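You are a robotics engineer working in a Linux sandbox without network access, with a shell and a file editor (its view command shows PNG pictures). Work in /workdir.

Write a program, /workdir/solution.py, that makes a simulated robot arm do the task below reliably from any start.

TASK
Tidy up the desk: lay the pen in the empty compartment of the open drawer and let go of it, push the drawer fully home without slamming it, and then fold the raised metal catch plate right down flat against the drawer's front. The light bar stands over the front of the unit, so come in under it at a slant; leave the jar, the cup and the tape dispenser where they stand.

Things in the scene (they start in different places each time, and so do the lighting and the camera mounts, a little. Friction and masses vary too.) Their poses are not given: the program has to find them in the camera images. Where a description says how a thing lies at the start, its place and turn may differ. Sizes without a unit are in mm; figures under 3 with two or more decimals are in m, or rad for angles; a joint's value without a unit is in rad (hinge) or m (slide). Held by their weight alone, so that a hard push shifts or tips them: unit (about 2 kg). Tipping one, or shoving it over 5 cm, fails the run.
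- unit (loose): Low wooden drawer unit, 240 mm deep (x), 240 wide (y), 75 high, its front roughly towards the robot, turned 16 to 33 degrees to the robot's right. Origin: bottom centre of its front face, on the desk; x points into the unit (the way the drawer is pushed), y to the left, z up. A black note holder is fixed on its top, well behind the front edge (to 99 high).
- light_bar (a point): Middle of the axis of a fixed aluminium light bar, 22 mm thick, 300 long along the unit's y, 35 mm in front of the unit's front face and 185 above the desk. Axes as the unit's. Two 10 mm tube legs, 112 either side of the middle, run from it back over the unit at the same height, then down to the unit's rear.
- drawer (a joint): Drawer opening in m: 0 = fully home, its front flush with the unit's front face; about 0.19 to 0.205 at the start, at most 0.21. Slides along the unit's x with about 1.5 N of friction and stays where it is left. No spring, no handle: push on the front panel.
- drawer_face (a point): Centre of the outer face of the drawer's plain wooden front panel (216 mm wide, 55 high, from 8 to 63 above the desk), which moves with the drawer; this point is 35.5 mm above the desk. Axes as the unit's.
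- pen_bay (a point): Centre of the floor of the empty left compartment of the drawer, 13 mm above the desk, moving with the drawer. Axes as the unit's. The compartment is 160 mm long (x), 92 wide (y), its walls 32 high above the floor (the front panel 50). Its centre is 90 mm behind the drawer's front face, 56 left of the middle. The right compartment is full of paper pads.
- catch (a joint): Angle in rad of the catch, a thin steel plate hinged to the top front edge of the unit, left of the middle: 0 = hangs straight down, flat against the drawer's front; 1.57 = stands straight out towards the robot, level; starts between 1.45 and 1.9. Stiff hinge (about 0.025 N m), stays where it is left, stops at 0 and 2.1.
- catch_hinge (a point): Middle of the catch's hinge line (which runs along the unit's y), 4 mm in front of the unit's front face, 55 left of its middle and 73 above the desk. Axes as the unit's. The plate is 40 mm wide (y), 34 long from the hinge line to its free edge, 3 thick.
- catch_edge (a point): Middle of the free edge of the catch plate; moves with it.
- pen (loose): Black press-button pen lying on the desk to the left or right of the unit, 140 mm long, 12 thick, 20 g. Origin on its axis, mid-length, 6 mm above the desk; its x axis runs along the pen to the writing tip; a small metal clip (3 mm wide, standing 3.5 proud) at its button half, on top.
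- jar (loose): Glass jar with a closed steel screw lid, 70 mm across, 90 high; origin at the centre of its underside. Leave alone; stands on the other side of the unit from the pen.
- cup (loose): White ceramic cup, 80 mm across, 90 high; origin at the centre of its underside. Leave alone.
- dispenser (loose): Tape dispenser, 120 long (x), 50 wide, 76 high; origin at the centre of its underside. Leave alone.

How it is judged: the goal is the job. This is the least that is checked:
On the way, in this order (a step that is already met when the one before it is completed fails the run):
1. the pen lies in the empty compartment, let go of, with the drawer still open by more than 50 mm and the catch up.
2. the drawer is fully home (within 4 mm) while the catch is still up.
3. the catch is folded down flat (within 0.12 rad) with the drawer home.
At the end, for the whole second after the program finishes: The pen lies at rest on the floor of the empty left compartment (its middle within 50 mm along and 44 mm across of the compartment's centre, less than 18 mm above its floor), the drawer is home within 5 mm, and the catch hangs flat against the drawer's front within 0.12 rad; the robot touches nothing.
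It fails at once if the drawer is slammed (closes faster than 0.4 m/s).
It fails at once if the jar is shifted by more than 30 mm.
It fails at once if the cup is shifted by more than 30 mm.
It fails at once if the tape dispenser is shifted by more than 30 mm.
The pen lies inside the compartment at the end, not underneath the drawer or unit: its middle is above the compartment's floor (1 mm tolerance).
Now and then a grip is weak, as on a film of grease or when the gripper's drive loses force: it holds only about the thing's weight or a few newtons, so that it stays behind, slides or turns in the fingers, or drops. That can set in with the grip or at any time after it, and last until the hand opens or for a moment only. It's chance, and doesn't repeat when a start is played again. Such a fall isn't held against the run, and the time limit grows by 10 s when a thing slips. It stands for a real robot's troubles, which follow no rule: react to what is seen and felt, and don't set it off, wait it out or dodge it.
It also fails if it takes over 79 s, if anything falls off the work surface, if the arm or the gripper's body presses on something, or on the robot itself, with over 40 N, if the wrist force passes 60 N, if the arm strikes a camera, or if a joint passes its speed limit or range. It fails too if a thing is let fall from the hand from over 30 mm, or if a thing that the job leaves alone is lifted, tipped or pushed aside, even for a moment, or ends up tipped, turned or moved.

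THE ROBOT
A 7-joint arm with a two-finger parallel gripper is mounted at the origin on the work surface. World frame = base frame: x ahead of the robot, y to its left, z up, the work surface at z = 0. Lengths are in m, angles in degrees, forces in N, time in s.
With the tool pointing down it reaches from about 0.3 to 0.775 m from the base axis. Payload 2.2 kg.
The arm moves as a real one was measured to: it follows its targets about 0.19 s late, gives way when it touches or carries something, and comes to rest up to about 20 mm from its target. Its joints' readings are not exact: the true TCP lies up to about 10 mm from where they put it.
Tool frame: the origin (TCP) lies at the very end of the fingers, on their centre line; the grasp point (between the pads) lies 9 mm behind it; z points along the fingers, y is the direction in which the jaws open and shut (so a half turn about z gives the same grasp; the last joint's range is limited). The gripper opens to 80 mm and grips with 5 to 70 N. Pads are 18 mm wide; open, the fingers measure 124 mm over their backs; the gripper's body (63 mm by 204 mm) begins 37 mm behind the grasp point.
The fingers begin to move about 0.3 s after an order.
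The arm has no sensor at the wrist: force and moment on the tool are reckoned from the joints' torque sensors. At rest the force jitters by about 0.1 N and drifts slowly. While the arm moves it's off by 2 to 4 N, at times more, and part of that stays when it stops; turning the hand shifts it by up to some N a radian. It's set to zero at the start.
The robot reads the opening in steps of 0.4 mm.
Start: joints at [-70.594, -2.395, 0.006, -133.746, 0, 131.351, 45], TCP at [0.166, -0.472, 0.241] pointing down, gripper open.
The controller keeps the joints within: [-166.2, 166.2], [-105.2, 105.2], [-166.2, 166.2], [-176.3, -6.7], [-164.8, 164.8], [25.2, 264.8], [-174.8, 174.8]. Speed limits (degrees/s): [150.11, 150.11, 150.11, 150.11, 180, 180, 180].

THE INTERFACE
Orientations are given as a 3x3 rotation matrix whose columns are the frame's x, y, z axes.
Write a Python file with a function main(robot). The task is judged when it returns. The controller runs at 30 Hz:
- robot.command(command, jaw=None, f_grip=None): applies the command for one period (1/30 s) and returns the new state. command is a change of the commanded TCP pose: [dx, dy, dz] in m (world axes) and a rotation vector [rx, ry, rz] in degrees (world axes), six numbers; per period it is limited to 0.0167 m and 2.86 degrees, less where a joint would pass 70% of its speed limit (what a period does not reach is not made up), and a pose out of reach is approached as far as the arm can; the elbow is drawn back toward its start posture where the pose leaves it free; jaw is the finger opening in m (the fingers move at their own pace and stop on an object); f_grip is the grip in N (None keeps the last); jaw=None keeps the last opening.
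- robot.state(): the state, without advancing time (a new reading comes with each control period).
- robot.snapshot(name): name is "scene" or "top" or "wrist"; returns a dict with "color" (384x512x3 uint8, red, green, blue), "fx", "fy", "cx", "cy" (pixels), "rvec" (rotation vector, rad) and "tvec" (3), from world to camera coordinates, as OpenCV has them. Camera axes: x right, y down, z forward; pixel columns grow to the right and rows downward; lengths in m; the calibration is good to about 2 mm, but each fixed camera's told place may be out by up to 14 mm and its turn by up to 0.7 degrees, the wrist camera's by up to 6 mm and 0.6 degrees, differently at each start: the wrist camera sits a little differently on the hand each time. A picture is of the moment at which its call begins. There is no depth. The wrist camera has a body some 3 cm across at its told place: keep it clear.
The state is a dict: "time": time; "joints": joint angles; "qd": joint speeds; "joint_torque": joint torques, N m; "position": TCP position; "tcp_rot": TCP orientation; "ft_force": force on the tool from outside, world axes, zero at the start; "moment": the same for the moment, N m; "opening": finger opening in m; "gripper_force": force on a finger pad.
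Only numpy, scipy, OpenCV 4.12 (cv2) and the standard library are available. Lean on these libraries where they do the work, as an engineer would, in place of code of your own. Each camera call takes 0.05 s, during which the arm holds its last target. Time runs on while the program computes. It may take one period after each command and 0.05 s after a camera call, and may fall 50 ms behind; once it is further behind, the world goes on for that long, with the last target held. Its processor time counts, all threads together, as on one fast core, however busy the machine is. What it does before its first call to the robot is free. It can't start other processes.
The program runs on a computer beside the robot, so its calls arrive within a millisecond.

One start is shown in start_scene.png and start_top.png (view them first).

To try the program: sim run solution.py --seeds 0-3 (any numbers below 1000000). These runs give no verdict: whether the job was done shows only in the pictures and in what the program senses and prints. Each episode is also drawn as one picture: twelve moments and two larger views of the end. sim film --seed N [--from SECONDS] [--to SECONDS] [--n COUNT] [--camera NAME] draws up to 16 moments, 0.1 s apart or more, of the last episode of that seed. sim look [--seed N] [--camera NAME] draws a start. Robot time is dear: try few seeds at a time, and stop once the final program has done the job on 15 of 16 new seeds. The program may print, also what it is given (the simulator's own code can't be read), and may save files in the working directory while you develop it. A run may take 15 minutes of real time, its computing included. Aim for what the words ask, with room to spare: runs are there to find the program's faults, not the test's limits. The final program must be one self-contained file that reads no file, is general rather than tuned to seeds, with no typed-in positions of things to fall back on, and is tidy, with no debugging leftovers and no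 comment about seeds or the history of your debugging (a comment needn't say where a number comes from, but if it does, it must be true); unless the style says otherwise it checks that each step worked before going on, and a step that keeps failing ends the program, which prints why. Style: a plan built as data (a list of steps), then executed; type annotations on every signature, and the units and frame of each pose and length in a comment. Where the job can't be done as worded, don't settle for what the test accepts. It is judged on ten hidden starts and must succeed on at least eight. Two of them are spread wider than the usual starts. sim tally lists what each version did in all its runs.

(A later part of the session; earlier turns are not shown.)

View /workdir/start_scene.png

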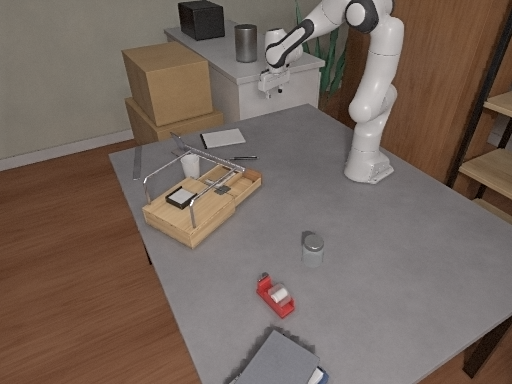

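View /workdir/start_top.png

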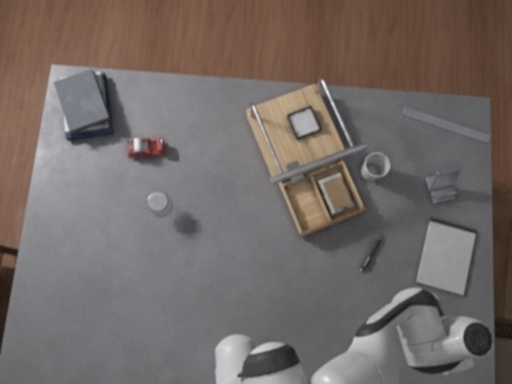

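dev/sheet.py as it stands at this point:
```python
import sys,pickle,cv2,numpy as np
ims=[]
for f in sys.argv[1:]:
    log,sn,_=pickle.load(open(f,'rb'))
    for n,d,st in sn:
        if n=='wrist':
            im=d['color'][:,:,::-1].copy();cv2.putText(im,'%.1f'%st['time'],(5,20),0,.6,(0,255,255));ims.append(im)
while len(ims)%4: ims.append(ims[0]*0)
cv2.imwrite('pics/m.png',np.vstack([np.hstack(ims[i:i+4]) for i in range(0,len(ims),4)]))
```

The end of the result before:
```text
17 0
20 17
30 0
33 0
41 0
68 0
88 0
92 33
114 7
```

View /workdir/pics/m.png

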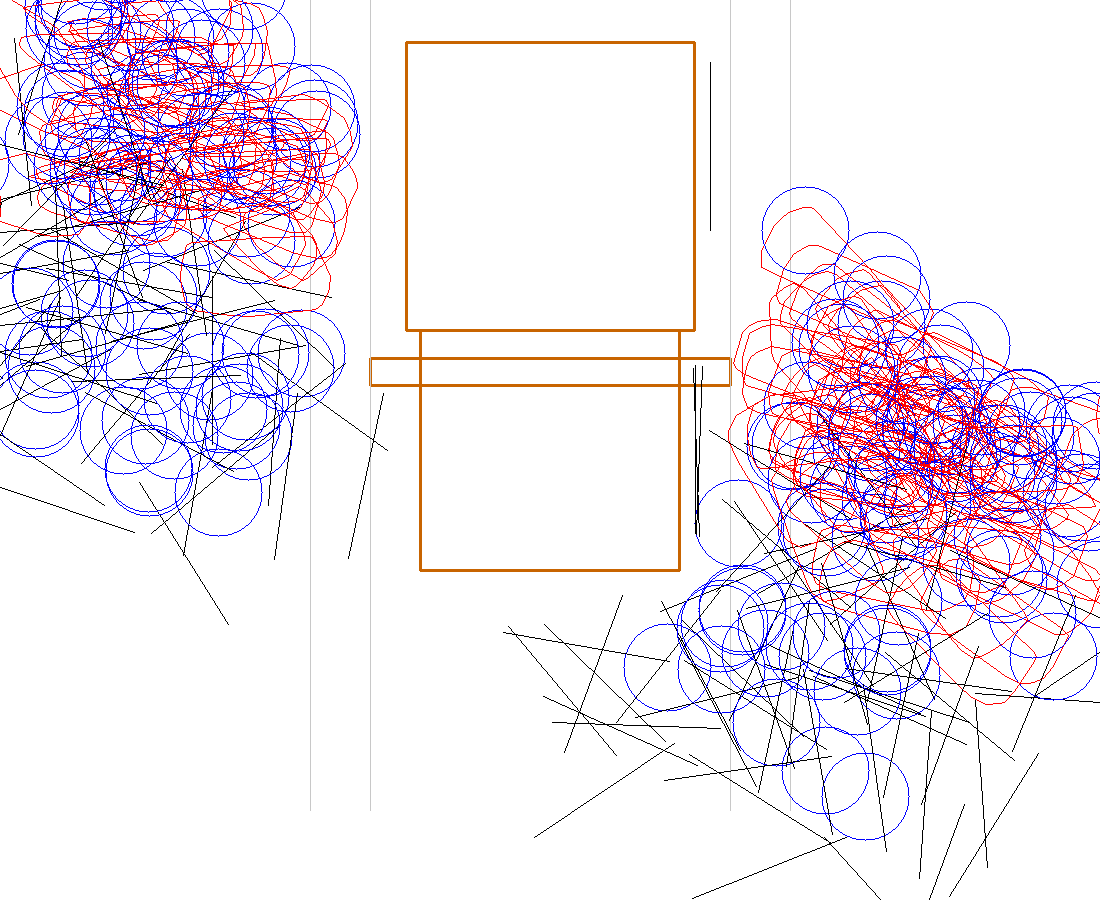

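Create /workdir/solution.py:
```python
"""Lay the pen in the drawer, push the drawer home and fold the catch down.

Lengths are in m, angles in degrees, forces in N and times in s. A pose is a 4x4 matrix.
Frames:
  world   the robot's base frame, as the joint readings give it;
  unit    bottom centre of the unit's front face, x into the unit, y left, z up;
  drawer  the unit frame slid out with the drawer, so that x = 0 on the drawer's face;
  pen     middle of the pen, x along it, z upward;
  tool    TCP, z along the fingers, y along the jaws, x towards the wrist camera.

The top camera gives a rough layout; the wrist camera measures each thing before it is touched.
At the drawer the wrist camera is kept on the robot's side of the hand, away from the light bar.
"""
from __future__ import annotations

import itertools
from collections import deque
from dataclasses import dataclass, replace
from typing import Any, Callable, Sequence

import cv2
import numpy as np
from numpy.typing import ArrayLike
from scipy import ndimage, optimize
from scipy.spatial.transform import Rotation

Array = np.ndarray
cv2.setNumThreads(1)

# Sizes of the things (m).
UNIT_DEPTH, UNIT_HALF, UNIT_TOP, BOARD = 0.240, 0.120, 0.075, 0.010
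DRAWER_HALF, PANEL_BOTTOM, PANEL_TOP, PANEL_THICK = 0.108, 0.008, 0.063, 0.010
WALL_TOP, WALL_THICK, FLOOR = 0.045, 0.006, 0.013
BAY_X, BAY_Y = (0.010, 0.170), (0.010, 0.102)  # drawer frame
USUAL_OPENING = 0.1975
BAR_X, BAR_Z, BAR_HALF, BAR_RADIUS, LEG_Y = -0.035, 0.185, 0.150, 0.011, 0.112  # unit frame
HINGE = np.array([-0.004, 0.055, 0.073])  # unit frame
PLATE_LENGTH, PLATE_HALF, PLATE_THICK = 0.034, 0.020, 0.003
CATCH_UP = (83.0, 109.0)  # degrees: the range the catch starts in
PEN_HALF, PEN_RADIUS = 0.070, 0.006
BARREL_HALF, BARREL_SHIFT = 0.055, 0.0055  # the black barrel is centred towards the button
CUP_RADIUS, CUP_TOP, DISPENSER_TOP = 0.040, 0.090, 0.076

# The hand (m, tool frame).
JAW_OPEN, JAW_PICK, JAW_RELEASE = 0.080, 0.030, 0.024
PAD_HALF, TIP_THICK, FINGER_THICK = 0.009, 0.014, 0.022
BODY_CENTRE, BODY_HALF = np.array([0.0, 0.0, -0.079]), np.array([0.0315, 0.102, 0.033])
CAMERA_CENTRE, CAMERA_RADIUS = np.array([0.075, 0.0, -0.0925]), 0.017
WRIST_RADIUS, WRIST_START = 0.045, -0.112
PAD_MARK = np.array([0.0065, 0.0, -0.0005])  # between the pad corners that the camera sees
GRIP_DEPTH = 0.004  # the fingertips reach this far past the pen's axis
GRIP_FORCE = 25.0  # N

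# Motion.
RATE = 30.0  # Hz
LAG_TICKS = 6  # control periods by which the arm trails its target
HIGH, LOW = 0.235, 0.112  # m above the desk: over the light bar; over all but the light bar
BUMP_FORCE = 14.0  # N: a free move stops at this
BAY_YAW, BAY_ROLL = -15.0, -3.0  # degrees from the unit's axes: spares the last joint's range
SLANT, SLANT_YAW = 53.0, -17.0  # degrees, unit frame: the hand under the light bar
PUSH_Y, PUSH_Z = 0.100, 0.055  # m, unit frame: where the left fingertip meets the drawer
# The pen's middle (m, drawer frame) and its pitch (degrees, far end down) on its way in: the far
# end dips under the catch before the near end passes the front panel.
OVER_BAY = (0.082, 0.051, LOW, 0.0)
INTO_BAY = [(0.067, 0.051, 0.098, 8.0), (0.067, 0.051, 0.074, 13.0), (0.086, 0.051, 0.061, 9.0),
            (0.090, 0.051, 0.036, 4.0), (0.090, 0.051, 0.027, 0.0)]


class StepFailed(Exception):
    """A step did not work; the message says why."""


# ---------------------------------------------------------------------------------- geometry

def turn(axis: str, angle: float) -> Array:
    """Rotation matrix for `angle` degrees about the x, y or z axis."""
    return Rotation.from_euler(axis, angle, degrees=True).as_matrix()


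def pose(position: ArrayLike = (0, 0, 0), rotation: ArrayLike = np.eye(3)) -> Array:
    """Pose from a position (m) and a rotation matrix, both in the same frame."""
    result = np.eye(4)
    result[:3, :3], result[:3, 3] = rotation, position
    return result


def apply(frame: Array, points: ArrayLike) -> Array:
    """Points (m) given in `frame`, expressed in the frame that `frame` is given in."""
    return np.asarray(points, float) @ frame[:3, :3].T + frame[:3, 3]


def local(frame: Array, points: ArrayLike) -> Array:
    """The inverse of `apply`."""
    return (np.asarray(points, float) - frame[:3, 3]) @ frame[:3, :3]


def shifted(frame: Array, offset: ArrayLike) -> Array:
    """`frame` moved by `offset` (m, in the frame that it is given in)."""
    return pose(frame[:3, 3] + offset, frame[:3, :3])


def heading(vector: ArrayLike) -> float:
    """Direction of a vector about the z axis (degrees)."""
    return float(np.degrees(np.arctan2(vector[1], vector[0])))


def corners(low: ArrayLike, high: ArrayLike) -> Array:
    """The eight corners of a box (m)."""
    return np.array(list(itertools.product(*zip(low, high))))


def line(start: ArrayLike, end: ArrayLike, step: float = 0.005) -> Array:
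    """Points (m) along a straight line, at most `step` apart."""
    return np.linspace(start, end, int(np.linalg.norm(np.subtract(end, start)) / step) + 2)


CAMERA_BEHIND = turn("y", 180)  # tool pointing down, its camera towards -x


def hand_rotation(yaw: float, lean: float = 0.0) -> Array:
    """Tool facing `yaw`, camera behind, fingers swung forward from down by `lean` (degrees)."""
    return turn("z", yaw) @ turn("y", -lean) @ CAMERA_BEHIND


def to_coords(tool: Array) -> Array:
    """World tool pose as x, y, z (m), yaw and tilt vector (degrees), for interpolation.

    The yaw is unwrapped so that the hand never turns through the last joint's dead zone.
    """
    tilt = Rotation.align_vectors(-tool[:3, 2], [0, 0, 1])[0]
    bearing = heading(tool[:3, 3])
    yaw = (heading(tilt.inv().apply(tool[:3, 0])) - bearing + 110) % 360 - 110 + bearing
    return np.r_[tool[:3, 3], yaw, tilt.as_rotvec(degrees=True)[:2]]


def from_coords(coords: Array) -> Array:
    """The inverse of `to_coords`."""
    tilt = Rotation.from_rotvec([coords[4], coords[5], 0], degrees=True).as_matrix()
    return pose(coords[:3], tilt @ turn("z", coords[3]) @ turn("x", 180))


def difference(target: Array, start: Array) -> Array:
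    """Shift (m) and rotation vector (degrees) from one world pose to another, in world axes."""
    rotation = Rotation.from_matrix(target[:3, :3] @ start[:3, :3].T)
    return np.r_[target[:3, 3] - start[:3, 3], rotation.as_rotvec(degrees=True)]


@dataclass(frozen=True)
class Unit:
    """The drawer unit: its pose (world) and how far its drawer is open (m)."""
    frame: Array
    opening: float

    @property
    def drawer(self) -> Array:
        """The drawer frame (world)."""
        return self.frame @ pose([-self.opening, 0, 0])

    def boxes(self) -> list[Array]:
        """Corners (m, unit frame) of the case, the drawer and its front panel."""
        face = -self.opening
        return [corners((0, -UNIT_HALF, 0), (UNIT_DEPTH, UNIT_HALF, UNIT_TOP)),
                corners((face, -DRAWER_HALF, PANEL_BOTTOM), (0.001, DRAWER_HALF, WALL_TOP)),
                corners((face, -DRAWER_HALF, PANEL_BOTTOM),
                        (face + PANEL_THICK, DRAWER_HALF, PANEL_TOP))]

    def covers(self, points: Array, margin: float = 0.0) -> Array:
        """Which points (m, world) lie over the unit or its drawer, grown by `margin` (m)."""
        x, y, _ = np.moveaxis(local(self.frame, points), -1, 0)
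        half = np.where(x > -margin, UNIT_HALF, DRAWER_HALF) + margin
        return (x > -self.opening - margin) & (x < UNIT_DEPTH + margin) & (np.abs(y) < half)

    def obstacles(self) -> Array:
        """Rows of x, y, z, radius (m, world) along the edges that the hand could meet."""
        face, rear = -self.opening, BAY_X[1] - self.opening
        edges = [((x, -DRAWER_HALF, z), (x, DRAWER_HALF, z)) for x, z in (
            (face, PANEL_TOP), (face + PANEL_THICK, PANEL_TOP), (face, 0.04), (face, 0.02),
            (face + PANEL_THICK, 0.04), (face + PANEL_THICK, 0.02), (rear, WALL_TOP),
            (rear, 0.025), (0, UNIT_TOP))]
        edges += [((face, y, z), (0, y, z)) for z in (WALL_TOP, 0.03, 0.015)
                  for y in (-DRAWER_HALF, -BAY_Y[1], BAY_Y[0] - WALL_THICK, *BAY_Y, DRAWER_HALF)]
        edges += [((0, y, z), (UNIT_DEPTH, y, z))
                  for y in (-UNIT_HALF, UNIT_HALF) for z in (UNIT_TOP, 0.05, 0.025)]
        edges += [tuple(plate_outline(angle)[1:3]) for angle in np.linspace(*CATCH_UP, 3)]
        tubes = [((BAR_X, -BAR_HALF, BAR_Z), (BAR_X, BAR_HALF, BAR_Z))]
        tubes += [((BAR_X, y, BAR_Z), (UNIT_DEPTH, y, BAR_Z)) for y in (-LEG_Y, LEG_Y)]
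        return np.vstack([spheres(apply(self.frame, line(*ends)), radius)
                          for group, radius in ((edges, 0.0), (tubes, BAR_RADIUS))
                          for ends in group])


def spheres(points: Array, radius: float) -> Array:
    """Obstacle rows x, y, z, radius (m) for points."""
    return np.c_[points, np.full(len(points), radius)]


def plate_axes(angle: float) -> tuple[Array, Array]:
    """Unit vectors (unit frame) along the catch plate and out of its upper face."""
    sin, cos = np.sin(np.radians(angle)), np.cos(np.radians(angle))
    return np.array([-sin, 0, -cos]), np.array([-cos, 0, sin])


def plate_outline(angle: float) -> Array:
    """Corners (m, unit frame) of the catch plate: hinge, free edge, free edge, hinge."""
    along, side = plate_axes(angle)[0] * PLATE_LENGTH, np.array([0, PLATE_HALF, 0])
    return HINGE + np.array([-side, along - side, along + side, side])


def box_distance(points: Array, centre: ArrayLike, half: ArrayLike) -> Array:
    """Signed distance (m) of points from an axis-aligned box."""
    excess = np.abs(points - centre) - half
    return np.linalg.norm(np.maximum(excess, 0), axis=1) + np.minimum(excess.max(axis=1), 0)


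def clearance(tool: Array, jaw: float, obstacles: Array) -> float:
    """Least distance (m) from the hand at world pose `tool`, opened to `jaw`, to the obstacles."""
    points = local(tool, obstacles[:, :3])
    mirrored = np.c_[points[:, 0], np.abs(points[:, 1]) - jaw / 2, points[:, 2]]
    radial = np.hypot(points[:, 0], points[:, 1]) - WRIST_RADIUS
    distances = np.min([
        box_distance(points, BODY_CENTRE, BODY_HALF),
        box_distance(mirrored, (0, TIP_THICK / 2, -0.012), (PAD_HALF, TIP_THICK / 2, 0.012)),
        box_distance(mirrored, (0, FINGER_THICK / 2, -0.036), (0.0105, FINGER_THICK / 2, 0.012)),
        np.linalg.norm(points - CAMERA_CENTRE, axis=1) - CAMERA_RADIUS,
        np.hypot(np.maximum(radial, 0), np.maximum(points[:, 2] - WRIST_START, 0))], axis=0)
    return float(np.min(distances - obstacles[:, 3]))


def fingertip_pose(rotation: Array, point: Array, normal: Array) -> Array:
    """Tool pose (unit frame) that puts the open hand's left fingertip on a plane.

    The plane passes through `point` (m) and faces `normal`; the tip's middle lies over `point`.
    """
    tip = corners((-PAD_HALF, -TIP_THICK / 2, 0), (PAD_HALF, TIP_THICK / 2, 0)) @ rotation.T
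    middle = point - normal * (tip @ normal).min()
    return pose(middle - rotation[:, 1] * (JAW_OPEN + TIP_THICK) / 2, rotation)


def slant_rotation() -> Array:
    """Slanted tool orientation (unit frame), rolled so that the hand's flat side faces the bar."""
    fingers = hand_rotation(SLANT_YAW, SLANT)[:, 2]
    camera = np.cross([0, 1, 0], fingers)
    camera /= np.linalg.norm(camera)
    return np.c_[camera, np.cross(fingers, camera), fingers]


# ------------------------------------------------------------------------------------ vision

@dataclass(frozen=True)
class View:
    """A picture (RGB), its camera matrix (pixels) and the camera's pose (world)."""
    image: Array
    matrix: Array
    frame: Array

    @staticmethod
    def of(shot: dict[str, Any]) -> View:
        """View from one of the robot's snapshots."""
        matrix = np.array([[shot["fx"], 0, shot["cx"]], [0, shot["fy"], shot["cy"]], [0, 0, 1]])
        rotation = Rotation.from_rotvec(shot["rvec"]).as_matrix()
        return View(shot["color"], matrix, np.linalg.inv(pose(shot["tvec"], rotation)))

    def project(self, points: ArrayLike) -> Array:
        """Pixels of points (m, world)."""
        scaled = local(self.frame, points) @ self.matrix.T
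        return scaled[..., :2] / np.maximum(scaled[..., 2:], 1e-3)

    def rays(self, pixels: ArrayLike) -> Array:
        """Directions (world) through pixels, scaled to a depth of 1 m."""
        flat = (np.asarray(pixels, float) - self.matrix[:2, 2]) / np.diag(self.matrix)[:2]
        return np.concatenate([flat, np.ones_like(flat[..., :1])], -1) @ self.frame[:3, :3].T

    def sample(self, values: Array, points: Array) -> Array:
        """A per-pixel array read at a grid of points (m, world)."""
        return read(values, self.project(points))

    def sees(self, points: Array) -> Array:
        """Which points (m, world) fall inside the picture."""
        pixels = self.project(points)
        return np.all((pixels > 2) & (pixels < np.array(self.image.shape[1::-1]) - 3), axis=-1)

    def brightness(self) -> Array:
        """Log brightness per pixel."""
        return np.log(cv2.cvtColor(self.image, cv2.COLOR_RGB2GRAY).astype(np.float32) + 8)

    def warmth(self) -> Array:
        """Log of red over blue per pixel: high on wood, near zero on the desk, metal and pen."""
        colour = cv2.GaussianBlur(self.image.astype(np.float32), (0, 0), 0.7) + 8
        return np.log(colour[..., 0] / colour[..., 2])

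    def paleness(self) -> Array:
        """Per pixel, a value that is lower on the black pen than on desk, wood or shadow."""
        return self.brightness() + 1.5 * self.warmth()


def read(values: Array, pixels: Array) -> Array:
    """A per-pixel array interpolated at a grid of pixel positions."""
    return cv2.remap(values, pixels.astype(np.float32), None, cv2.INTER_LINEAR,
                     borderMode=cv2.BORDER_REPLICATE)


def grid(frame: Array, half_x: float, half_y: float, step: float) -> Array:
    """Points (m) on the xy plane of `frame`: columns run along x, rows along y."""
    x, y = np.meshgrid(*(np.arange(-round(half / step), round(half / step) + 1) * step
                         for half in (half_x, half_y)))
    return apply(frame, np.dstack([x, y, np.zeros_like(x)]))


def desk_grid(height: float, step: float) -> Array:
    """Points (m, world) at `height` over the desk in front of the robot."""
    return grid(pose([0.55, 0, height]), 0.42, 0.66, step)


def in_reach(points: Array) -> Array:
    """Which points (m, world) lie about within the arm's reach."""
    radius = np.hypot(points[..., 0], points[..., 1])
    return (radius > 0.26) & (radius < 0.78)


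def relative_shade(view: View, points: Array) -> Array:
    """Log brightness at a desk grid (m, world), relative to that of the desk round about."""
    grey = view.sample(cv2.cvtColor(view.image, cv2.COLOR_RGB2GRAY), points)
    return np.log((grey + 5.0) / (cv2.medianBlur(grey, 91) + 5.0)).astype(np.float32)


def find_unit(top: View) -> Unit:
    """Rough pose of the unit: where its outline best matches the wood in the top picture."""
    step, yaws = 0.005, np.arange(-10, 62, 2)
    points = desk_grid(PANEL_TOP, step)
    warmth = top.sample(top.warmth(), points)
    wood = np.clip((warmth - np.median(warmth) - 0.1) / 0.15, 0, 1)
    patch, scores = grid(pose(), 0.3, 0.3, step), []
    for yaw in yaws:
        model = Unit(pose(rotation=turn("z", yaw)), USUAL_OPENING)
        inner = model.covers(patch) & ~model.covers(patch, -0.03)
        outer = model.covers(patch, 0.03) & ~model.covers(patch)
        outer &= local(model.frame, patch)[..., 0] < 0.15
        kernel = (inner / inner.sum() - outer / outer.sum()).astype(np.float32)
        scores.append(cv2.filter2D(wood, -1, kernel, borderType=cv2.BORDER_CONSTANT))
    scores = np.array(scores) * in_reach(points)
    if scores.max() < 0.4:
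        raise StepFailed("the top camera does not see the unit")
    best, row, column = np.unravel_index(scores.argmax(), scores.shape)
    return Unit(pose(points[row, column] * [1, 1, 0], turn("z", yaws[best])), USUAL_OPENING)


def find_clutter(top: View, unit: Unit) -> Array:
    """Obstacle rows (m, world) round the cup, the jar and the red dispenser."""
    step, margin = 0.003, 0.005
    points = desk_grid(CUP_TOP, step)
    shade = cv2.GaussianBlur(relative_shade(top, points), (0, 0), 1)
    slope = (cv2.Sobel(shade, -1, 1, 0) + 1j * cv2.Sobel(shade, -1, 0, 1)) / 8
    direction = slope ** 2 / (np.abs(slope) ** 2 + 0.006 ** 2)  # doubled angle: either polarity
    patch = grid(pose(), 0.048, 0.048, step) @ [1, 1j, 0]
    ring = np.exp(-0.5 * ((np.abs(patch) - 0.036) / 0.004) ** 2)
    ring /= ring.sum()
    radial = ring * np.exp(2j * np.angle(patch))
    roundness = (cv2.filter2D(direction.real, -1, radial.real)
                 + cv2.filter2D(direction.imag, -1, radial.imag))
    roundness *= (cv2.filter2D(shade, -1, ring) > -0.05) & ~unit.covers(points, 0.05)
    peaks = (roundness == ndimage.maximum_filter(roundness, 21)) & (roundness > 0.56)
    rim = np.array([turn("z", angle)[:, 0] for angle in range(0, 360, 10)]) * CUP_RADIUS
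    outlines = [(centre + rim, CUP_TOP) for centre in points[peaks]]

    points = desk_grid(DISPENSER_TOP / 2, step)
    red, green, blue = np.moveaxis(top.sample(top.image, points) + 5.0, -1, 0)
    mask = (np.log(red * blue / green ** 2) > 0.2) & (red > 1.25 * green)
    mask &= ~unit.covers(points, 0.02) & (points[..., 0] < unit.frame[0, 3] + 0.15)
    labels, count = ndimage.label(ndimage.binary_closing(mask, iterations=5))
    if count:
        blob = points[labels == np.bincount(labels.ravel())[1:].argmax() + 1]
        box = np.c_[cv2.boxPoints(cv2.minAreaRect(blob[:, :2].astype(np.float32))), np.zeros(4)]
        outlines.append((np.vstack([line(box[i - 1], box[i]) for i in range(4)]), DISPENSER_TOP))
    rings = [spheres(outline * [1, 1, 0] + [0, 0, z], margin)
             for outline, height in outlines for z in np.arange(height - margin, 0, -0.02)]
    return np.vstack(rings) if rings else np.empty((0, 4))


def find_stripe(values: Array, points: Array, step: float, limit: float,
                penalty: Array) -> tuple[Array, float]:
    """Pose (world) and score of the best pen-sized low stripe in `values` on a grid of points.

    `step` (m) is the grid's; contrast counts up to `limit`; `penalty` is charged on the flanks.
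    """
    patch, best = grid(pose(), BARREL_HALF, BARREL_HALF, step), (pose(), -np.inf)
    for yaw in range(0, 180, 5):
        rotation = turn("z", yaw)
        flanks = [np.c_[np.eye(2), side * rotation[:2, 1] * 0.014 / step] for side in (-1, 1)]
        (left, left_cost), (right, right_cost) = (
            [cv2.warpAffine(layer, flank, layer.shape[::-1], borderMode=cv2.BORDER_REPLICATE)
             for layer in (values, penalty)] for flank in flanks)
        ridge = np.clip(np.minimum(left, right) - values, -limit / 3, limit)
        along, across, _ = np.moveaxis(np.abs(patch @ rotation), -1, 0)
        kernel = ((across < 0.0035) & (along < BARREL_HALF)).astype(np.float32)
        score = cv2.filter2D(ridge - np.maximum(left_cost, right_cost), -1, kernel / kernel.sum(),
                             borderType=cv2.BORDER_CONSTANT)
        _, peak, _, (column, row) = cv2.minMaxLoc(score)
        if peak > best[1]:
            best = pose(points[row, column], rotation), peak
    return best


def find_pen_from_top(top: View, unit: Unit, hand: Array) -> Array:
    """Rough pose (world) of the pen on the open desk; `hand` (m, world) is where the TCP is."""
    step = 0.003
    points = desk_grid(PEN_RADIUS, step)
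    shade = relative_shade(top, points)
    warmth = top.sample(top.warmth(), points)
    hidden = np.zeros(top.image.shape[:2], np.float32)
    arm = top.project([[0, 0, 0.4], hand * [0.4, 0.4, 0] + [0, 0, 0.6], hand + [0, 0, 0.25]])
    cv2.polylines(hidden, [arm.astype(np.int32)], False, 1.0, 90)
    penalty = (2 * np.clip(cv2.blur(shade, (5, 5)) - 0.12, 0, 0.3)
               + 2 * np.clip(warmth - np.median(warmth) - 0.12, 0, 0.2)
               + top.sample(hidden, points) + ~in_reach(points))
    penalty = cv2.dilate(penalty.astype(np.float32), np.ones((3, 3)))
    pen, score = find_stripe(shade, points, step, 0.3, penalty)
    if score < 0.1:
        raise StepFailed("the top camera does not see the pen")
    return pen


def find_pen(view: View, around: Array, reach: float, mask: Array) -> Array | None:
    """Pose (world) of the pen in a wrist picture, or None; its x axis points to the tip.

    It is sought within `reach` (m) of `around` (m, world) and taken to lie level at that height;
    `mask` marks the pixels to ignore.
    """
    step, pale = 0.002, view.paleness()
    points = grid(pose(around), reach, reach, step)
    penalty = np.maximum(view.sample(mask, points), ~view.sees(points)) * np.float32(0.5)
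    pen, score = find_stripe(view.sample(cv2.blur(pale, (3, 3)), points), points, step, 0.6,
                             penalty)
    if score < 0.2:
        return None
    step = 0.0005
    for _ in range(2):
        points = grid(pen, 0.085, 0.016, step)
        x, y, _ = np.moveaxis(local(pen, points), -1, 0)
        strip = ndimage.gaussian_filter(view.sample(pale, points), (1, 2))
        slope, half = np.gradient(strip, axis=0), round(PEN_RADIUS / step)
        edges = np.minimum(slope[2 * half:], -slope[:-2 * half])  # both sides of the barrel
        offsets = y[half:-half, 0][ndimage.uniform_filter(edges, (3, 15)).argmax(axis=0)]
        barrel = np.abs(x[0]) < 0.045
        fit = optimize.least_squares(lambda p: np.polyval(p, x[0, barrel]) - offsets[barrel],
                                     [0, 0], loss="soft_l1", f_scale=0.0005).x
        flanks = np.minimum(strip[np.abs(y[:, 0] - 0.009) < 0.002].mean(axis=0),
                            strip[np.abs(y[:, 0] + 0.009) < 0.002].mean(axis=0))
        sides = strip[np.abs(np.abs(y[:, 0]) - 0.004) < 0.001].mean(axis=0)
        fill = ndimage.uniform_filter1d(np.minimum(flanks - sides, 0.5),
                                        round(2 * BARREL_HALF / step), mode="constant")
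        middle = x[0, fill.argmax()]
        pen = pen @ pose([middle, np.polyval(fit, middle), 0], turn("z", np.degrees(fit[0])))
    strip = view.sample(view.brightness(), grid(pen, 0.048, 0.004, step))
    shine = strip.max(axis=0) - strip.min(axis=0)  # the clip shines on the button half
    if shine[-75:].mean() > shine[:75].mean():
        pen = pen @ pose(rotation=turn("z", 180))
    return pen @ pose([BARREL_SHIFT, 0, 0])


def triangulate_pen(views: Sequence[View], sightings: Sequence[Array]) -> Array:
    """The pen's pose (world) from its level sightings (world poses) in two views."""
    first, second = (apply(pen, [[-0.05, 0, 0], [0.05, 0, 0]]) for pen in sightings)
    if np.dot(first[1] - first[0], second[1] - second[0]) < 0:
        second = second[::-1]
    cameras = [view.matrix @ np.linalg.inv(view.frame)[:3] for view in views]
    ends = cv2.triangulatePoints(*cameras, views[0].project(first).T, views[1].project(second).T)
    back, front = (ends[:3] / ends[3]).T
    along = front - back
    pitch = -np.degrees(np.arcsin(along[2] / np.linalg.norm(along)))
    return pose((back + front) / 2, turn("z", heading(along)) @ turn("y", pitch))


def mount_error(view: View, tool: Array, jaw: float) -> Array:
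    """Shift (m, tool frame) from the wrist camera's told place to where it sees the pads from."""
    brightness, seen, expected = view.brightness(), [], []
    down, right = cv2.Sobel(brightness, -1, 0, 1), cv2.Sobel(brightness, -1, 1, 0)
    for side in (1, -1):
        expected.append(apply(tool, PAD_MARK - [0, side * jaw / 2, 0]))
        top_edge, inner_edge = np.zeros((2, 61, 61), np.float32)
        top_edge[30, 30 - side * np.arange(4, 28)] = -1
        inner_edge[34:44, 30] = side
        score = (np.maximum(cv2.filter2D(down, -1, top_edge), 0)
                 * np.maximum(cv2.filter2D(right, -1, inner_edge), 0))
        origin = view.project(expected[-1]).round().astype(int) - 38
        window = score[origin[1]:origin[1] + 77, origin[0]:origin[0] + 77]
        near_peak = window * (window > 0.7 * window.max())
        seen.append(origin + ndimage.center_of_mass(near_peak)[::-1])
    rays = view.rays(seen)
    pads = view.frame[:3, 3] + rays.mean(axis=0) * jaw / np.linalg.norm(rays[0] - rays[1])
    error = (np.mean(expected, axis=0) - pads) @ tool[:3, :3]
    if not np.linalg.norm(error) < 0.014:
        raise StepFailed("the wrist camera does not see the finger pads where they should be")
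    return error


def hand_mask(view: View, tool: Array, jaw: float, with_pen: bool = False) -> Array:
    """1 on the pixels that the fingers (and a held pen) cover, else 0."""
    parts = [corners((-0.012, side * (jaw / 2 - 0.003), 0.002),
                     (0.012, side * (jaw / 2 + 0.026), -0.04)) for side in (-1, 1)]
    if with_pen:
        parts.append(corners((-0.02, -0.009, -0.012), (0.085, 0.009, 0.002)))
    return silhouette(view, [apply(tool, part) for part in parts])


def silhouette(view: View, solids: Sequence[Array]) -> Array:
    """1 on the pixels that convex solids (corner points, m, world) cover, else 0."""
    mask = np.zeros(view.image.shape[:2], np.float32)
    for solid in solids:
        hull = cv2.convexHull(np.round(view.project(solid) * 16).astype(np.int32))
        cv2.fillConvexPoly(mask, hull, 1.0, shift=4)
    return mask


def edge_samples(unit: Unit, inner: bool) -> tuple[Array, Array, Array, Array]:
    """Points (m, unit frame) along the unit's edges, their tangents, and two flags for each.

    The flags: it moves with the drawer; it is an inner edge, with wood on both sides.
    """
    edges = [(a, b, index > 0, False) for index, box in enumerate(unit.boxes())
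             for a, b in itertools.combinations(box, 2) if np.count_nonzero(a - b) == 1]
    if inner:
        face = -unit.opening
        across = [(0, UNIT_TOP, False), (face, PANEL_TOP, True)]
        if unit.opening > 0.03:
            across += [(0, UNIT_TOP - BOARD, False), (face + PANEL_THICK, PANEL_TOP, True)]
        else:
            across += [(face, PANEL_BOTTOM, True)]
            edges += [((face, y, PANEL_BOTTOM), (face, y, PANEL_TOP), True, True)
                      for y in (-DRAWER_HALF, DRAWER_HALF)]
        if unit.opening > 0.18:
            across += [(face + BAY_X[1], WALL_TOP, True)]
        edges += [((x, -0.1, z), (x, 0.1, z), moves, True) for x, z, moves in across]
    rows = [(point, np.subtract(b, a), moves, is_inner) for a, b, moves, is_inner in edges
            for point in line(a, b, 0.004)[1:-1] if point[0] < 0.1]
    points, tangents, moving, inside = map(np.array, zip(*rows))
    return points, tangents / np.linalg.norm(tangents, axis=1)[:, None], moving, inside


def fit_unit(view: View, unit: Unit, mask: Array, doubt: float, searches: Sequence[int],
             opening_doubt: float = 0.01) -> Unit:
    """Refine the unit's pose and opening so that its edges lie on those in the picture.

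    `doubt` and `opening_doubt` (m) say how far off they may be; `searches` are the pixel ranges
    of the successive passes; `mask` marks the pixels to ignore.
    """
    wood, brightness = np.clip(view.warmth(), 0.05, 0.4), view.brightness()
    spread = np.array([doubt, doubt, 0.006, 0.01, 0.01, 3 * doubt, opening_doubt])
    start, change = unit, np.zeros(7)

    def changed(by: Array) -> Unit:
        offset = pose(by[:3], Rotation.from_rotvec(by[3:6]).as_matrix())
        return Unit(start.frame @ offset, start.opening + by[6])

    for search in searches:
        points, tangents, moving, inner = edge_samples(unit, inner=search <= 4 and mask.any())
        pixels = view.project(apply(unit.frame, points))
        along = view.project(apply(unit.frame, points + 1e-3 * tangents)) - pixels
        normals = along[:, ::-1] * [1, -1] / np.linalg.norm(along, axis=1)[:, None]
        reach = np.arange(-search - 1, search + 1.1, 0.5)
        probes = pixels[:, None] + reach[:, None] * normals[:, None]
        solid = silhouette(view, [apply(unit.frame, box) for box in unit.boxes()])
        side = read(solid, pixels[:, None] + np.array([[-2], [2]]) * normals[:, None]) @ [-1, 1]
        covered = np.maximum(mask, silhouette(view, [apply(unit.frame, np.vstack(
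            [plate_outline(angle) for angle in (0, 45, 90, 110)]))]) * (search <= 4))
        usable = (view.sees(apply(unit.frame, points)) & (inner | (np.abs(side) > 0.9))
                  & (read(covered, probes).max(axis=1) == 0))
        response = np.where(inner[:, None], np.abs(np.gradient(read(brightness, probes), axis=1)),
                            np.gradient(read(wood, probes), axis=1) * side[:, None])
        response = ndimage.gaussian_filter1d(response, 1.5, axis=1)
        response *= np.exp(-0.3 * (reach / search) ** 2)
        found = usable & (response.max(axis=1) > 0.015)
        if found.sum() < 25:
            raise StepFailed("too little of the unit is in view")
        targets = (pixels + reach[response.argmax(axis=1), None] * normals)[found]
        points, normals, moving, opening = points[found], normals[found], moving[found], unit.opening

        def misfit(by: Array) -> Array:
            trial = changed(by)
            slid = points - np.outer(moving, [trial.opening - opening, 0, 0])
            errors = np.sum((view.project(apply(trial.frame, slid)) - targets) * normals, axis=1)
            return np.r_[errors, np.tile(by / spread, 3)]

        result = optimize.least_squares(misfit, change, x_scale=spread, loss="soft_l1",
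                                        f_scale=search / 6, ftol=1e-4)
        change, unit = result.x, changed(result.x)
    agreeing = np.sum(np.abs(result.fun[:len(points)]) < 1.5) / usable.sum()
    if agreeing < 0.45:
        raise StepFailed(f"only {agreeing:.0%} of the unit's edges match the picture")
    return unit


def catch_angle(view: View, unit: Unit) -> float:
    """The catch's angle (degrees): where the plate's outline parts metal from wood."""
    warmth, angles, scores = np.clip(view.warmth(), 0.05, 0.35), np.arange(-6.0, 121.0), []
    for angle in angles:
        hinge_a, edge_a, edge_b, hinge_b = view.project(apply(unit.frame, plate_outline(angle)))
        centre, score = (hinge_a + edge_a + edge_b + hinge_b) / 4, 0.0
        for start, end in ((edge_a, edge_b), (edge_a, hinge_a), (edge_b, hinge_b)):
            normal = (end - start)[::-1] * [1, -1] / np.linalg.norm(end - start)
            normal *= np.sign(normal @ (start - centre))
            probes = np.linspace(start, end, 20)[:, None] + np.array([[-3], [-1], [1], [3]]) * normal
            score += np.mean(read(warmth, probes) @ [-1, -1, 1, 1]) * (2 if end is edge_b else 1)
        scores.append(score)
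    return float(angles[np.argmax(scores)])


def pen_in_hand(view: View, tool: Array) -> Array | None:
    """The held pen's pose (tool frame, x away from the camera), seen against wood, or None.

    The barrel's width in the picture gives its depth and so its pitch; its near end gives how
    far along it is held.
    """
    warmth = view.warmth()
    pad_column, pad_row = view.project(apply(tool, PAD_MARK))
    rows = np.arange(0, int(pad_row) - 12)
    offsets = np.arange(-48, 48.1, 0.5)
    columns = np.polyval(np.polyfit(*view.project(apply(
        tool, [[0, 0, -GRIP_DEPTH], [PEN_HALF, 0, -GRIP_DEPTH]])).T[::-1], 1), rows)
    pixels = np.dstack([columns[:, None] + offsets, np.repeat(rows[:, None], len(offsets), 1)])
    strip = read(warmth, pixels)
    core = ndimage.uniform_filter1d(strip, 7, axis=1)[:, np.abs(offsets) < 16].min(axis=1)
    wood = np.flatnonzero(ndimage.median_filter(core, 5) > 0.2)
    if not wood.size or wood[-1] > len(rows) - 40:
        return None
    end_row = wood[-1] + 0.5
    slope = ndimage.gaussian_filter(np.gradient(read(view.paleness(), pixels), axis=1), (3, 1))
    widths = (offsets[np.where(offsets > 14, slope, -1).argmax(axis=1)]
              - offsets[np.where(offsets < -14, slope, 1).argmin(axis=1)])
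    barrel = rows > min(end_row + 115, len(rows) - 30)
    depths = view.matrix[0, 0] * 2 * PEN_RADIUS / widths[barrel]
    axis = local(tool, view.frame[:3, 3] + view.rays(np.c_[columns, rows][barrel]) * depths[:, None])
    rise = np.median((axis[:, 2] + GRIP_DEPTH) / axis[:, 0])
    eye = local(tool, view.frame[:3, 3])
    ray = view.rays([np.interp(end_row, rows, columns), end_row]) @ tool[:3, :3]
    end = eye + ray * (rise * eye[0] - GRIP_DEPTH - eye[2]) / (ray[2] - rise * ray[0])
    rotation = turn("y", -np.degrees(np.arctan(rise))) @ CAMERA_BEHIND
    return pose(end * [1, 0, 1] + rotation[:, 0] * PEN_HALF, rotation)


# ------------------------------------------------------------------------------------ motion

class Arm:
    """Moves the tool along world poses, correcting for the arm's sag and lost commands."""

    def __init__(self, robot: Any) -> None:
        self.robot = robot
        self.state = robot.state()
        self.targets = deque([self.tool] * LAG_TICKS, maxlen=LAG_TICKS)  # world poses, newest last
        self.jaw = JAW_OPEN  # m, as ordered
        self.holding = False
        self.mount = np.zeros(3)  # m, tool frame: correction of the wrist camera's place

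    @property
    def tool(self) -> Array:
        """The measured tool pose (world)."""
        return pose(self.state["position"], self.state["tcp_rot"])

    @property
    def target(self) -> Array:
        """The tool pose (world) that is being aimed at."""
        return self.targets[-1]

    def tick(self, target: Array, gain: float = 0.0) -> None:
        """One control period towards `target` (world), making up `gain` of the tracking error."""
        command = difference(target, self.target) + gain * difference(self.targets[0], self.tool)
        self.targets.append(target)
        self.state = self.robot.command(command, jaw=self.jaw, f_grip=GRIP_FORCE)
        if self.holding and self.state["opening"] < 1.3 * PEN_RADIUS:
            self.holding = False
            raise StepFailed("the pen slipped out of the fingers")

    def move(self, *poses: Array, speed: float = 0.3, spin: float = 75.0,
             precision: float | None = 0.002) -> None:
        """Move through world poses at `speed` (m/s) and `spin` (degrees/s), rounding corners.

        Then wait until the tool is within `precision` (m) of the last one, unless that is None.
        """
        knots = np.array([to_coords(each) for each in (self.target, *poses)])
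        legs = np.diff(knots, axis=0)
        times = np.r_[0, np.cumsum(np.maximum(np.linalg.norm(legs[:, :3], axis=1) / speed,
                                              np.linalg.norm(legs[:, 3:], axis=1) / spin) + 1e-6)]
        ticks = np.arange(-4, times[-1] * RATE + 6) / RATE
        path = np.array([np.interp(ticks, times, column) for column in knots.T]).T
        rest_force = np.array(self.state["ft_force"])
        for coords in ndimage.uniform_filter1d(path, 9, axis=0, mode="nearest"):
            self.tick(from_coords(coords), 0.05)
            if np.linalg.norm(self.state["ft_force"] - rest_force) > BUMP_FORCE:
                self.relax()
                raise StepFailed("the hand bumped into something")
        if precision is not None:
            self.settle(precision)

    def settle(self, precision: float) -> None:
        """Wait until the tool rests within `precision` (m) of its target, or nearly so."""
        for _ in range(int(2 * RATE)):
            before = self.tool
            self.tick(self.target, 0.08)
            error = difference(self.target, self.tool)
            miss = max(np.linalg.norm(error[:3]), np.radians(np.linalg.norm(error[3:])) * 0.1)
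            if miss < precision and np.linalg.norm(difference(self.tool, before)[:3]) < 0.0004:
                return
        if miss > precision + 0.005:
            raise StepFailed(f"the arm stays {miss * 1000:.0f} mm from its target")

    def relax(self) -> None:
        """Take back the part of the target that the arm has not reached."""
        here = self.tool
        self.tick(here)
        self.targets.extend([here] * LAG_TICKS)

    def touch(self, direction: Array, distance: float, speed: float, force: float) -> bool:
        """Advance along `direction` (world) until the resisting force rises by `force` (N).

        Gives up after `distance` (m) at `speed` (m/s). Returns whether something was felt.
        """
        start, felt = self.target, []
        for count in range(1, int(distance / speed * RATE) + LAG_TICKS + 2):
            self.tick(shifted(start, direction * min(count * speed / RATE, distance)))
            felt.append(-direction @ self.state["ft_force"])
            if count > LAG_TICKS + 1 and min(felt[-2:]) > np.median(felt[:-2]) + force:
                self.relax()
                return True
        return False

    def set_jaw(self, jaw: float) -> None:
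        """Open or close to `jaw` (m) and wait until the fingers have stopped."""
        self.jaw, openings = jaw, []
        for count in range(int(2.5 * RATE)):
            self.tick(self.target)
            openings.append(self.state["opening"])
            stalled = count > 0.5 * RATE and np.ptp(openings[-4:]) < 0.0005
            if stalled or abs(openings[-1] - jaw) < 0.001:
                return

    def look(self) -> tuple[View, Array]:
        """A wrist picture with the camera's place corrected, and the mask of the hand in it."""
        self.state = self.robot.state()
        view = View.of(self.robot.snapshot("wrist"))
        view = replace(view, frame=shifted(view.frame, self.tool[:3, :3] @ self.mount))
        return view, hand_mask(view, self.tool, self.state["opening"], self.holding)


# ------------------------------------------------------------------------------------ the job

def hand_in_pen(offset: float, roll: float) -> Array:
    """Tool pose (pen frame) gripping `offset` (m) behind the middle, rolled about the pen.

    The nearer to the middle it grips, the more the hand leans back from the light bar.
    """
    lean = 7.0 - 330.0 * offset
    return (pose([-offset, 0, 0], turn("x", roll) @ hand_rotation(0, lean))
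            @ pose([0, 0, GRIP_DEPTH]))


def plan_grasp(pen: Array, obstacles: Array) -> tuple[Array, Array, float]:
    """The best grasp of a pen at world pose `pen`.

    Returns the pen's pose turned so that x points away from the camera, the tool's pose in that
    frame, and the clearance (m) of the hand on its way down.
    """
    near = obstacles[np.linalg.norm(obstacles[:, :2] - pen[:2, 3], axis=1) < 0.19]
    near = np.vstack([near, [0, 0, 1, 0]])
    options = []
    for flip, offset, roll in itertools.product((0, 180), (0.003, 0.014, 0.026, 0.037, 0.046),
                                                (0, -4, 4, -8, 8)):
        frame, grasp = pen @ pose(rotation=turn("z", flip)), hand_in_pen(offset, roll)
        tool = frame @ grasp
        wrist_yaw = to_coords(tool)[3] - heading(tool[:3, 3])
        if not -100 < wrist_yaw < 205:
            continue
        room = min(clearance(shifted(tool, [0, 0, rise]), JAW_PICK, near)
                   for rise in (0, 0.035, 0.07, 0.1))
        cost = 0.12 * offset + 0.0004 * abs(roll) + 0.00001 * abs(wrist_yaw - 180)
        options.append((min(room, 0.014) - cost, frame, grasp, room))
    return max(options, key=lambda option: option[0])[1:]


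class Job:
    """The steps of the job, and what is known of the scene (all poses in the world frame)."""

    def __init__(self, robot: Any) -> None:
        self.robot = robot
        self.arm = Arm(robot)
        self.home = self.arm.tool
        self.unit: Unit
        self.top: View  # the top picture, its camera shifted to agree with the wrist camera
        self.clutter: Array  # obstacle rows
        self.pen: Array  # where the pen was last seen or held
        self.grasp = np.eye(4)  # tool pose in the pen frame
        self.catch = CATCH_UP[1]  # degrees

    def at_drawer(self, position: ArrayLike, rotation: Array) -> Array:
        """World pose of a position (m) and orientation given in the drawer frame."""
        return self.unit.drawer @ pose(position, rotation)

    def over_desk(self, tool: Array, height: float) -> Array:
        """`tool` raised or lowered to `height` (m) above the desk."""
        return shifted(tool, [0, 0, self.unit.frame[2, 3] + height - tool[2, 3]])

    def survey_pose(self, y: float = 0.01) -> Array:
        """Tool pose from which the camera looks down into the drawer, at `y` (m, drawer frame)."""
        return self.at_drawer([0.09, y, HIGH], hand_rotation(BAY_YAW, -6))

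    def carrying(self, x: float, y: float, z: float, pitch: float) -> Array:
        """Tool pose that holds the pen's middle at x, y, z (m, drawer frame), far end pitched down."""
        rotation = turn("z", BAY_YAW) @ turn("y", pitch) @ turn("x", BAY_ROLL)
        return self.at_drawer([x, y, z], rotation) @ self.grasp

    def locate_unit(self) -> None:
        """Calibrate the wrist camera and find the unit, first from the top, then from close by."""
        arm = self.arm
        arm.mount += mount_error(arm.look()[0], arm.tool, arm.state["opening"])
        top = View.of(self.robot.snapshot("top"))
        self.unit = rough = fit_unit(top, find_unit(top), np.zeros(top.image.shape[:2], np.float32),
                                     0.01, (4, 3), 0.004)
        arm.move(self.survey_pose(), precision=0.005)
        view, mask = arm.look()
        self.unit = fit_unit(view, rough, mask, 0.03, (50, 25, 10, 4, 3))
        self.top = replace(top, frame=shifted(
            top.frame, (self.unit.drawer[:3, 3] - rough.drawer[:3, 3]) * [1, 1, 0]))
        self.clutter = find_clutter(self.top, self.unit)
        self.pen = find_pen_from_top(self.top, self.unit, self.home[:3, 3])

    def sight_pen(self, height: float, reach: float) -> tuple[View, Array | None]:
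        """Look for the pen within `reach` (m) of its last place, at `height` (m) over the desk."""
        view, mask = self.arm.look()
        return view, find_pen(view, self.over_desk(self.pen, height)[:3, 3], reach, mask)

    def locate_pen(self) -> None:
        """Measure the pen's pose from above, with two views where it may not lie on the desk."""
        arm = self.arm
        arm.holding, arm.jaw = False, JAW_OPEN
        on_drawer = bool(self.unit.covers(self.pen[:3, 3], 0.02))
        if on_drawer:
            above = self.survey_pose(local(self.unit.frame, self.pen[:3, 3])[1] - 0.03)
        else:
            frame, grasp, _ = plan_grasp(self.pen, np.vstack([self.unit.obstacles(), self.clutter]))
            above = self.over_desk(pose(self.pen[:3, 3], (frame @ grasp)[:3, :3]), HIGH)
        arm.move(self.over_desk(arm.target, HIGH), above, precision=0.004)
        view, pen = self.sight_pen(0.03 if on_drawer else PEN_RADIUS, 0.17)
        if pen is None:
            arm.move(self.home, precision=None)
            top = replace(self.top, image=self.robot.snapshot("top")["color"])
            self.pen = find_pen_from_top(top, self.unit, self.home[:3, 3])
            raise StepFailed("the pen was not where it was expected")
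        self.pen = pen
        if self.unit.covers(apply(pen, line((-PEN_HALF, 0, 0), (PEN_HALF, 0, 0)))).any():
            arm.move(shifted(above, pen[:3, 1] * 0.06), precision=0.004)
            second_view, second = self.sight_pen(0.03, 0.1)
            if second is None:
                raise StepFailed("the pen shows in only one of two views")
            self.pen = triangulate_pen([view, second_view], [pen, second])
        elif on_drawer:
            self.pen = self.over_desk(pen, PEN_RADIUS)
        
    def pen_in_bay(self) -> bool:
        """Whether the pen, as last measured, lies on the floor of the empty compartment."""
        x, y, z = local(self.unit.drawer, apply(self.pen, [[-0.06, 0, 0], [0.06, 0, 0]])).T
        return bool(np.all((x > BAY_X[0]) & (x < BAY_X[1]) & (y > BAY_Y[0]) & (y < BAY_Y[1])
                           & (z < FLOOR + PEN_RADIUS + 0.014)))

    def pick_pen(self) -> None:
        """Feel for the surface with the fingers astride the pen, grip it and lift it."""
        arm, obstacles = self.arm, np.vstack([self.unit.obstacles(), self.clutter])
        frame, grasp, room = plan_grasp(self.pen, obstacles)
        print(f"  grasp clearance {room * 1000:.0f} mm")
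        if room < 0.001:
            raise StepFailed("there is no room for the hand round the pen")
        arm.jaw = JAW_PICK
        arm.move(self.over_desk(frame @ grasp, HIGH), shifted(frame @ grasp, [0, 0, 0.09]),
                 precision=0.003)
        view, mask = arm.look()
        closer = find_pen(view, self.pen[:3, 3], 0.09, mask)
        if closer is not None and not self.unit.covers(self.pen[:3, 3]):
            flipped = closer[:3, 0] @ frame[:3, 0] < 0
            frame = closer @ pose(rotation=turn("z", 180 * flipped))
        self.pen = frame
        arm.move(shifted(frame @ grasp, [0, 0, 0.014]), speed=0.15, precision=0.0015)
        arm.touch(np.array([0, 0, -1.0]), 0.026, 0.02, 3.0)
        arm.set_jaw(0.0)
        if not 1.6 * PEN_RADIUS < arm.state["opening"] < 2.9 * PEN_RADIUS:
            raise StepFailed("the fingers did not close on the pen")
        arm.holding, self.grasp = True, hand_in_pen(-grasp[0, 3], 0)
        arm.move(self.over_desk(arm.target, LOW), speed=0.15, precision=None)

    def carry_pen(self) -> None:
        """Bring the pen round the light bar's end to above the bay, and see how it is held."""
        arm, frame = self.arm, self.unit.frame
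        x, y, z = local(frame, arm.target[:3, 3])
        clear_x = BAR_X - 0.135  # m, unit frame: the hand can turn here
        route = []
        if x > clear_x and abs(y) > DRAWER_HALF:
            y = np.sign(y) * max(abs(y), BAR_HALF + 0.125)
            route.append([x, y, z])
        route.append([min(x, clear_x), y, z])
        over_bay = self.carrying(*OVER_BAY)
        before = shifted(over_bay, frame[:3, 0] * (clear_x - local(frame, over_bay[:3, 3])[0]))
        arm.move(*[pose(apply(frame, point), arm.target[:3, :3]) for point in route], before,
                 over_bay, speed=0.22)
        view, mask = arm.look()
        held = pen_in_hand(view, arm.tool)
        if held is None:
            raise StepFailed("the pen is not seen in the fingers")
        self.unit = fit_unit(view, self.unit, mask, 0.004, (12, 4, 3), 0.001)
        self.grasp = np.linalg.inv(held)

    def lay_pen(self) -> None:
        """Thread the pen under the catch, set it on the bay's floor and let go."""
        arm = self.arm
        path = [self.carrying(*point) for point in INTO_BAY]
        arm.move(*path[:2], speed=0.08, spin=25, precision=0.0015)
        arm.move(*path[2:], speed=0.04, spin=15, precision=0.0015)
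        arm.touch(-self.unit.frame[:3, 2], 0.014, 0.02, 2.5)
        arm.holding = False
        arm.set_jaw(JAW_RELEASE)
        self.pen = arm.tool @ np.linalg.inv(self.grasp)

    def slant_view(self) -> Array:
        """Tool pose from which the slanted hand's camera sees the whole front of the unit."""
        return self.unit.frame @ pose([-0.1, -0.03, 0.15], slant_rotation())

    def pushing(self, rotation: Array, opening: float) -> Array:
        """Tool pose with the left fingertip on the drawer's face when that is open by `opening`."""
        point = np.array([-opening, PUSH_Y - TIP_THICK / 2, PUSH_Z - 0.007])
        return self.unit.frame @ fingertip_pose(rotation, point, np.array([-1.0, 0, 0]))

    def start_drawer(self) -> None:
        """Push the drawer half way with the hand upright: it is too near the base to slant it."""
        arm, rotation, half_way = self.arm, hand_rotation(BAY_YAW), 0.105
        start = self.pushing(rotation, self.unit.opening + 0.02)
        arm.move(self.over_desk(start, HIGH - 0.05), start, precision=0.003)
        arm.move(self.pushing(rotation, half_way), speed=0.08, precision=None)
        self.unit = replace(self.unit, opening=half_way)
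        back = self.pushing(rotation, half_way + 0.025)
        arm.move(back, self.over_desk(back, HIGH), precision=None)

    def slant_hand(self) -> None:
        """Tilt the hand in the arm's own plane, where the wrist passes its singularity smoothly."""
        upright, tilted = apply(self.unit.frame, [[-0.08, 0, HIGH], [-0.08, 0, 0.19]])
        bearing = heading(upright)
        self.arm.move(pose(upright, hand_rotation(bearing)), precision=0.004)
        self.arm.move(pose(tilted, hand_rotation(bearing, SLANT)), spin=45, precision=None)
        self.inspect_front(0.008)

    def inspect_front(self, doubt: float) -> None:
        """Measure the unit, which may be off by `doubt` (m), its drawer and its catch."""
        self.arm.move(self.slant_view(), speed=0.2, spin=45)
        view, mask = self.arm.look()
        self.unit = fit_unit(view, self.unit, mask, doubt, (20, 8, 4, 3))
        self.catch = catch_angle(view, self.unit)
        print(f"  drawer open {self.unit.opening * 1000:.1f} mm, catch at {self.catch:.0f} degrees")

    def shut_drawer(self) -> None:
        """Push the drawer home, feeling for its stop, with the catch between the fingers."""
        arm, rotation = self.arm, slant_rotation()
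        start = self.pushing(rotation, self.unit.opening + 0.02)
        arm.move(shifted(start, [0, 0, 0.06]), start, speed=0.2, precision=0.003)
        arm.move(self.pushing(rotation, 0.012), speed=0.08)
        arm.touch(self.unit.frame[:3, 0], 0.017, 0.012, 2.5)
        arm.move(self.pushing(rotation, 0.06), speed=0.15, precision=None)
        self.unit = replace(self.unit, opening=0.0)
        self.inspect_front(0.005)

    def fold_catch(self) -> None:
        """Sweep the left fingertip round the hinge, then press the plate against the drawer."""
        arm, rotation = self.arm, slant_rotation()

        def on_plate(angle: float, gap: float = 0.0) -> Array:
            along, out = plate_axes(angle)
            point = HINGE + along * 0.022 + out * (PLATE_THICK / 2 + gap)
            return self.unit.frame @ fingertip_pose(rotation, point, out)

        start = on_plate(self.catch, 0.009)
        arm.move(shifted(start, self.unit.frame[:3, :3] @ [-0.04, 0, 0.01]), start, speed=0.15,
                 precision=0.0015)
        arm.move(*map(on_plate, np.linspace(self.catch, min(self.catch, 20), 8)), speed=0.03,
                 precision=None)
        arm.touch(self.unit.frame[:3, 0], 0.013, 0.012, 3.0)
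        arm.move(on_plate(0, 0.05), speed=0.15, precision=None)
        self.inspect_front(0.004)


def main(robot: Any) -> None:
    job = Job(robot)
    for step in (job.locate_unit, job.locate_pen, job.pick_pen, job.carry_pen, job.lay_pen,
                 job.locate_pen, job.start_drawer, job.slant_hand, job.shut_drawer, job.fold_catch):
        step()
        print(f"{job.arm.state['time']:.1f} {step.__name__}", job.arm.state["joints"].round(),
              (job.unit.frame[:3, 3] * 1000).round(1), round(job.unit.opening * 1000, 1),
              (local(job.unit.drawer, job.pen[:3, 3]) * 1000).round(1), job.pen_in_bay(),
              (job.grasp[:3, 3] * 1000).round(1), round(np.degrees(job.grasp[0, 2]), 1))
```

```bash
cd /workdir; cat > dev/off1.py <<'E'
import sys;sys.path.insert(0,'.')
from solution import *
import pickle,glob,time
np.set_printoptions(precision=1,suppress=True,linewidth=170)
def draw(v,u,im=None):
    im=cv2.resize(v.image[:,:,::-1],None,fx=2,fy=2,interpolation=cv2.INTER_CUBIC) if im is None else im
    p,t,m,i=edge_samples(u,True)
    for q,k in zip(v.project(apply(u.frame,p)),i):
        if abs(q).max()<2000: cv2.circle(im,tuple((q*2+.5).round().astype(int)),1,(0,255,255) if k else (0,255,0),-1)
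    return im
def desc(u): return u.frame[:3,3]*1e3,Rotation.from_matrix(u.frame[:3,:3]).as_euler('ZYX',degrees=True),round(u.opening*1e3,1)
if __name__=='__main__':
  ims=[]
  for f in sorted(glob.glob('data/p1_*')):
    log,sn,_=pickle.load(open(f,'rb'));top=View.of(sn[0][1]);t=time.process_time()
    u0=find_unit(top);u=fit_unit(top,u0,np.zeros((384,512),np.float32),.01,(4,3),.004);print(desc(u0),desc(u),time.process_time()-t)
    W=[(View.of(d),pose(s['position'],s['tcp_rot']),s['opening']) for n,d,s in sn if n=='wrist']
    m=mount_error(*W[0]);print('mount',m*1e3)
    W=[(replace(v,frame=shifted(v.frame,T[:3,:3]@m)),T,j) for v,T,j in W]
    t=time.process_time();p=find_pen_from_top(top,u,W[0][1][:3,3]);t1=time.process_time();p2=find_pen(W[1][0],p[:3,3],.17,hand_mask(*W[1]));print('pen',p[:3,3]*1e3,p2[:3,3]*1e3,heading(p2[:3,0]),t1-t,time.process_time()-t1)
    im=draw(W[1][0],u)
    for q in W[1][0].project(apply(p2,[[-.07,0,0],[.07,0,0],[.06,0,0]])): cv2.circle(im,tuple((q*2+.5).round().astype(int)),3,(0,0,255),-1)
    ims.append(im)
    for k in (3,2,4,6,7):
        t=time.process_time()
        try: u=fit_unit(W[k][0],u,hand_mask(*W[k]),.03 if k==3 else .006,(50,25,10,4,3) if k==3 else (12,4,3),.01 if k==3 else .001)
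        except StepFailed as e: print(e)
        print(k,*desc(u),round(time.process_time()-t,2),catch_angle(W[k][0],u))
        if k in(3,4): ims.append(draw(W[k][0],u))
  cv2.imwrite('pics/m.png',cv2.resize(np.vstack([np.hstack(ims[:3]),np.hstack(ims[3:])]),None,fx=.66,fy=.66,interpolation=cv2.INTER_AREA))
E
OMP_NUM_THREADS=1 python3 dev/off1.py
```

```text
New file created successfully at /workdir/solution.py
```

```text
(array([640.,  70.,   0.]), array([32.,  0.,  0.]), 197.5) (array([648.6,  73.6,   0.2]), array([32. , -0.1, -0.1]), np.float64(196.0)) 0.274803145
mount [3.6 2.8 0.8]
pen [379. 438.   6.] [437.8 409.8   6. ] -8.175751846362651 0.5061617780000001 0.14431974599999986
3 [696.   57.1 -31.9] [31.   1.9 -0.2] 224.2 0.11 95.0
2 [699.2  53.4 -10.5] [31.4  1.1 -0.3] 224.2 0.05 53.0
4 [697.1  54.2 -10. ] [31.2  1.3 -0.4] 224.3 0.05 -3.0
6 [690.2  57.1   4.4] [31.9 -0.3  0.7] 224.3 0.05 88.0
7 [685.7  56.2   1.4] [31.  -0.3  0.5] 224.2 0.05 92.0
(array([650.,   0.,   0.]), array([16.,  0.,  0.]), 197.5) (array([676.4,  -2.5, -83. ]), array([14.9, -0.1, -0.1]), np.float64(197.3)) 0.24848880799999984
mount [ 5.8 -2.  -0.4]
pen [394. 366.   6.] [392.  375.9   6. ] 84.20913779873545 0.5487484510000002 0.156736537
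3 [662.   14.8 -27.1] [16.3  0.5  4.4] 207.4 0.12 120.0
2 [669.5  18.3 -35.6] [17.9  2.   4.4] 207.4 0.06 120.0
4 [662.6  18.6 -27.9] [17.4  2.   4.8] 207.4 0.05 117.0
only 21% of the unit's edges match the picture
6 [662.6  18.6 -27.9] [17.4  2.   4.8] 207.4 0.05 92.0
too little of the unit is in view
7 [662.6  18.6 -27.9] [17.4  2.   4.8] 207.4 0.01 88.0
```

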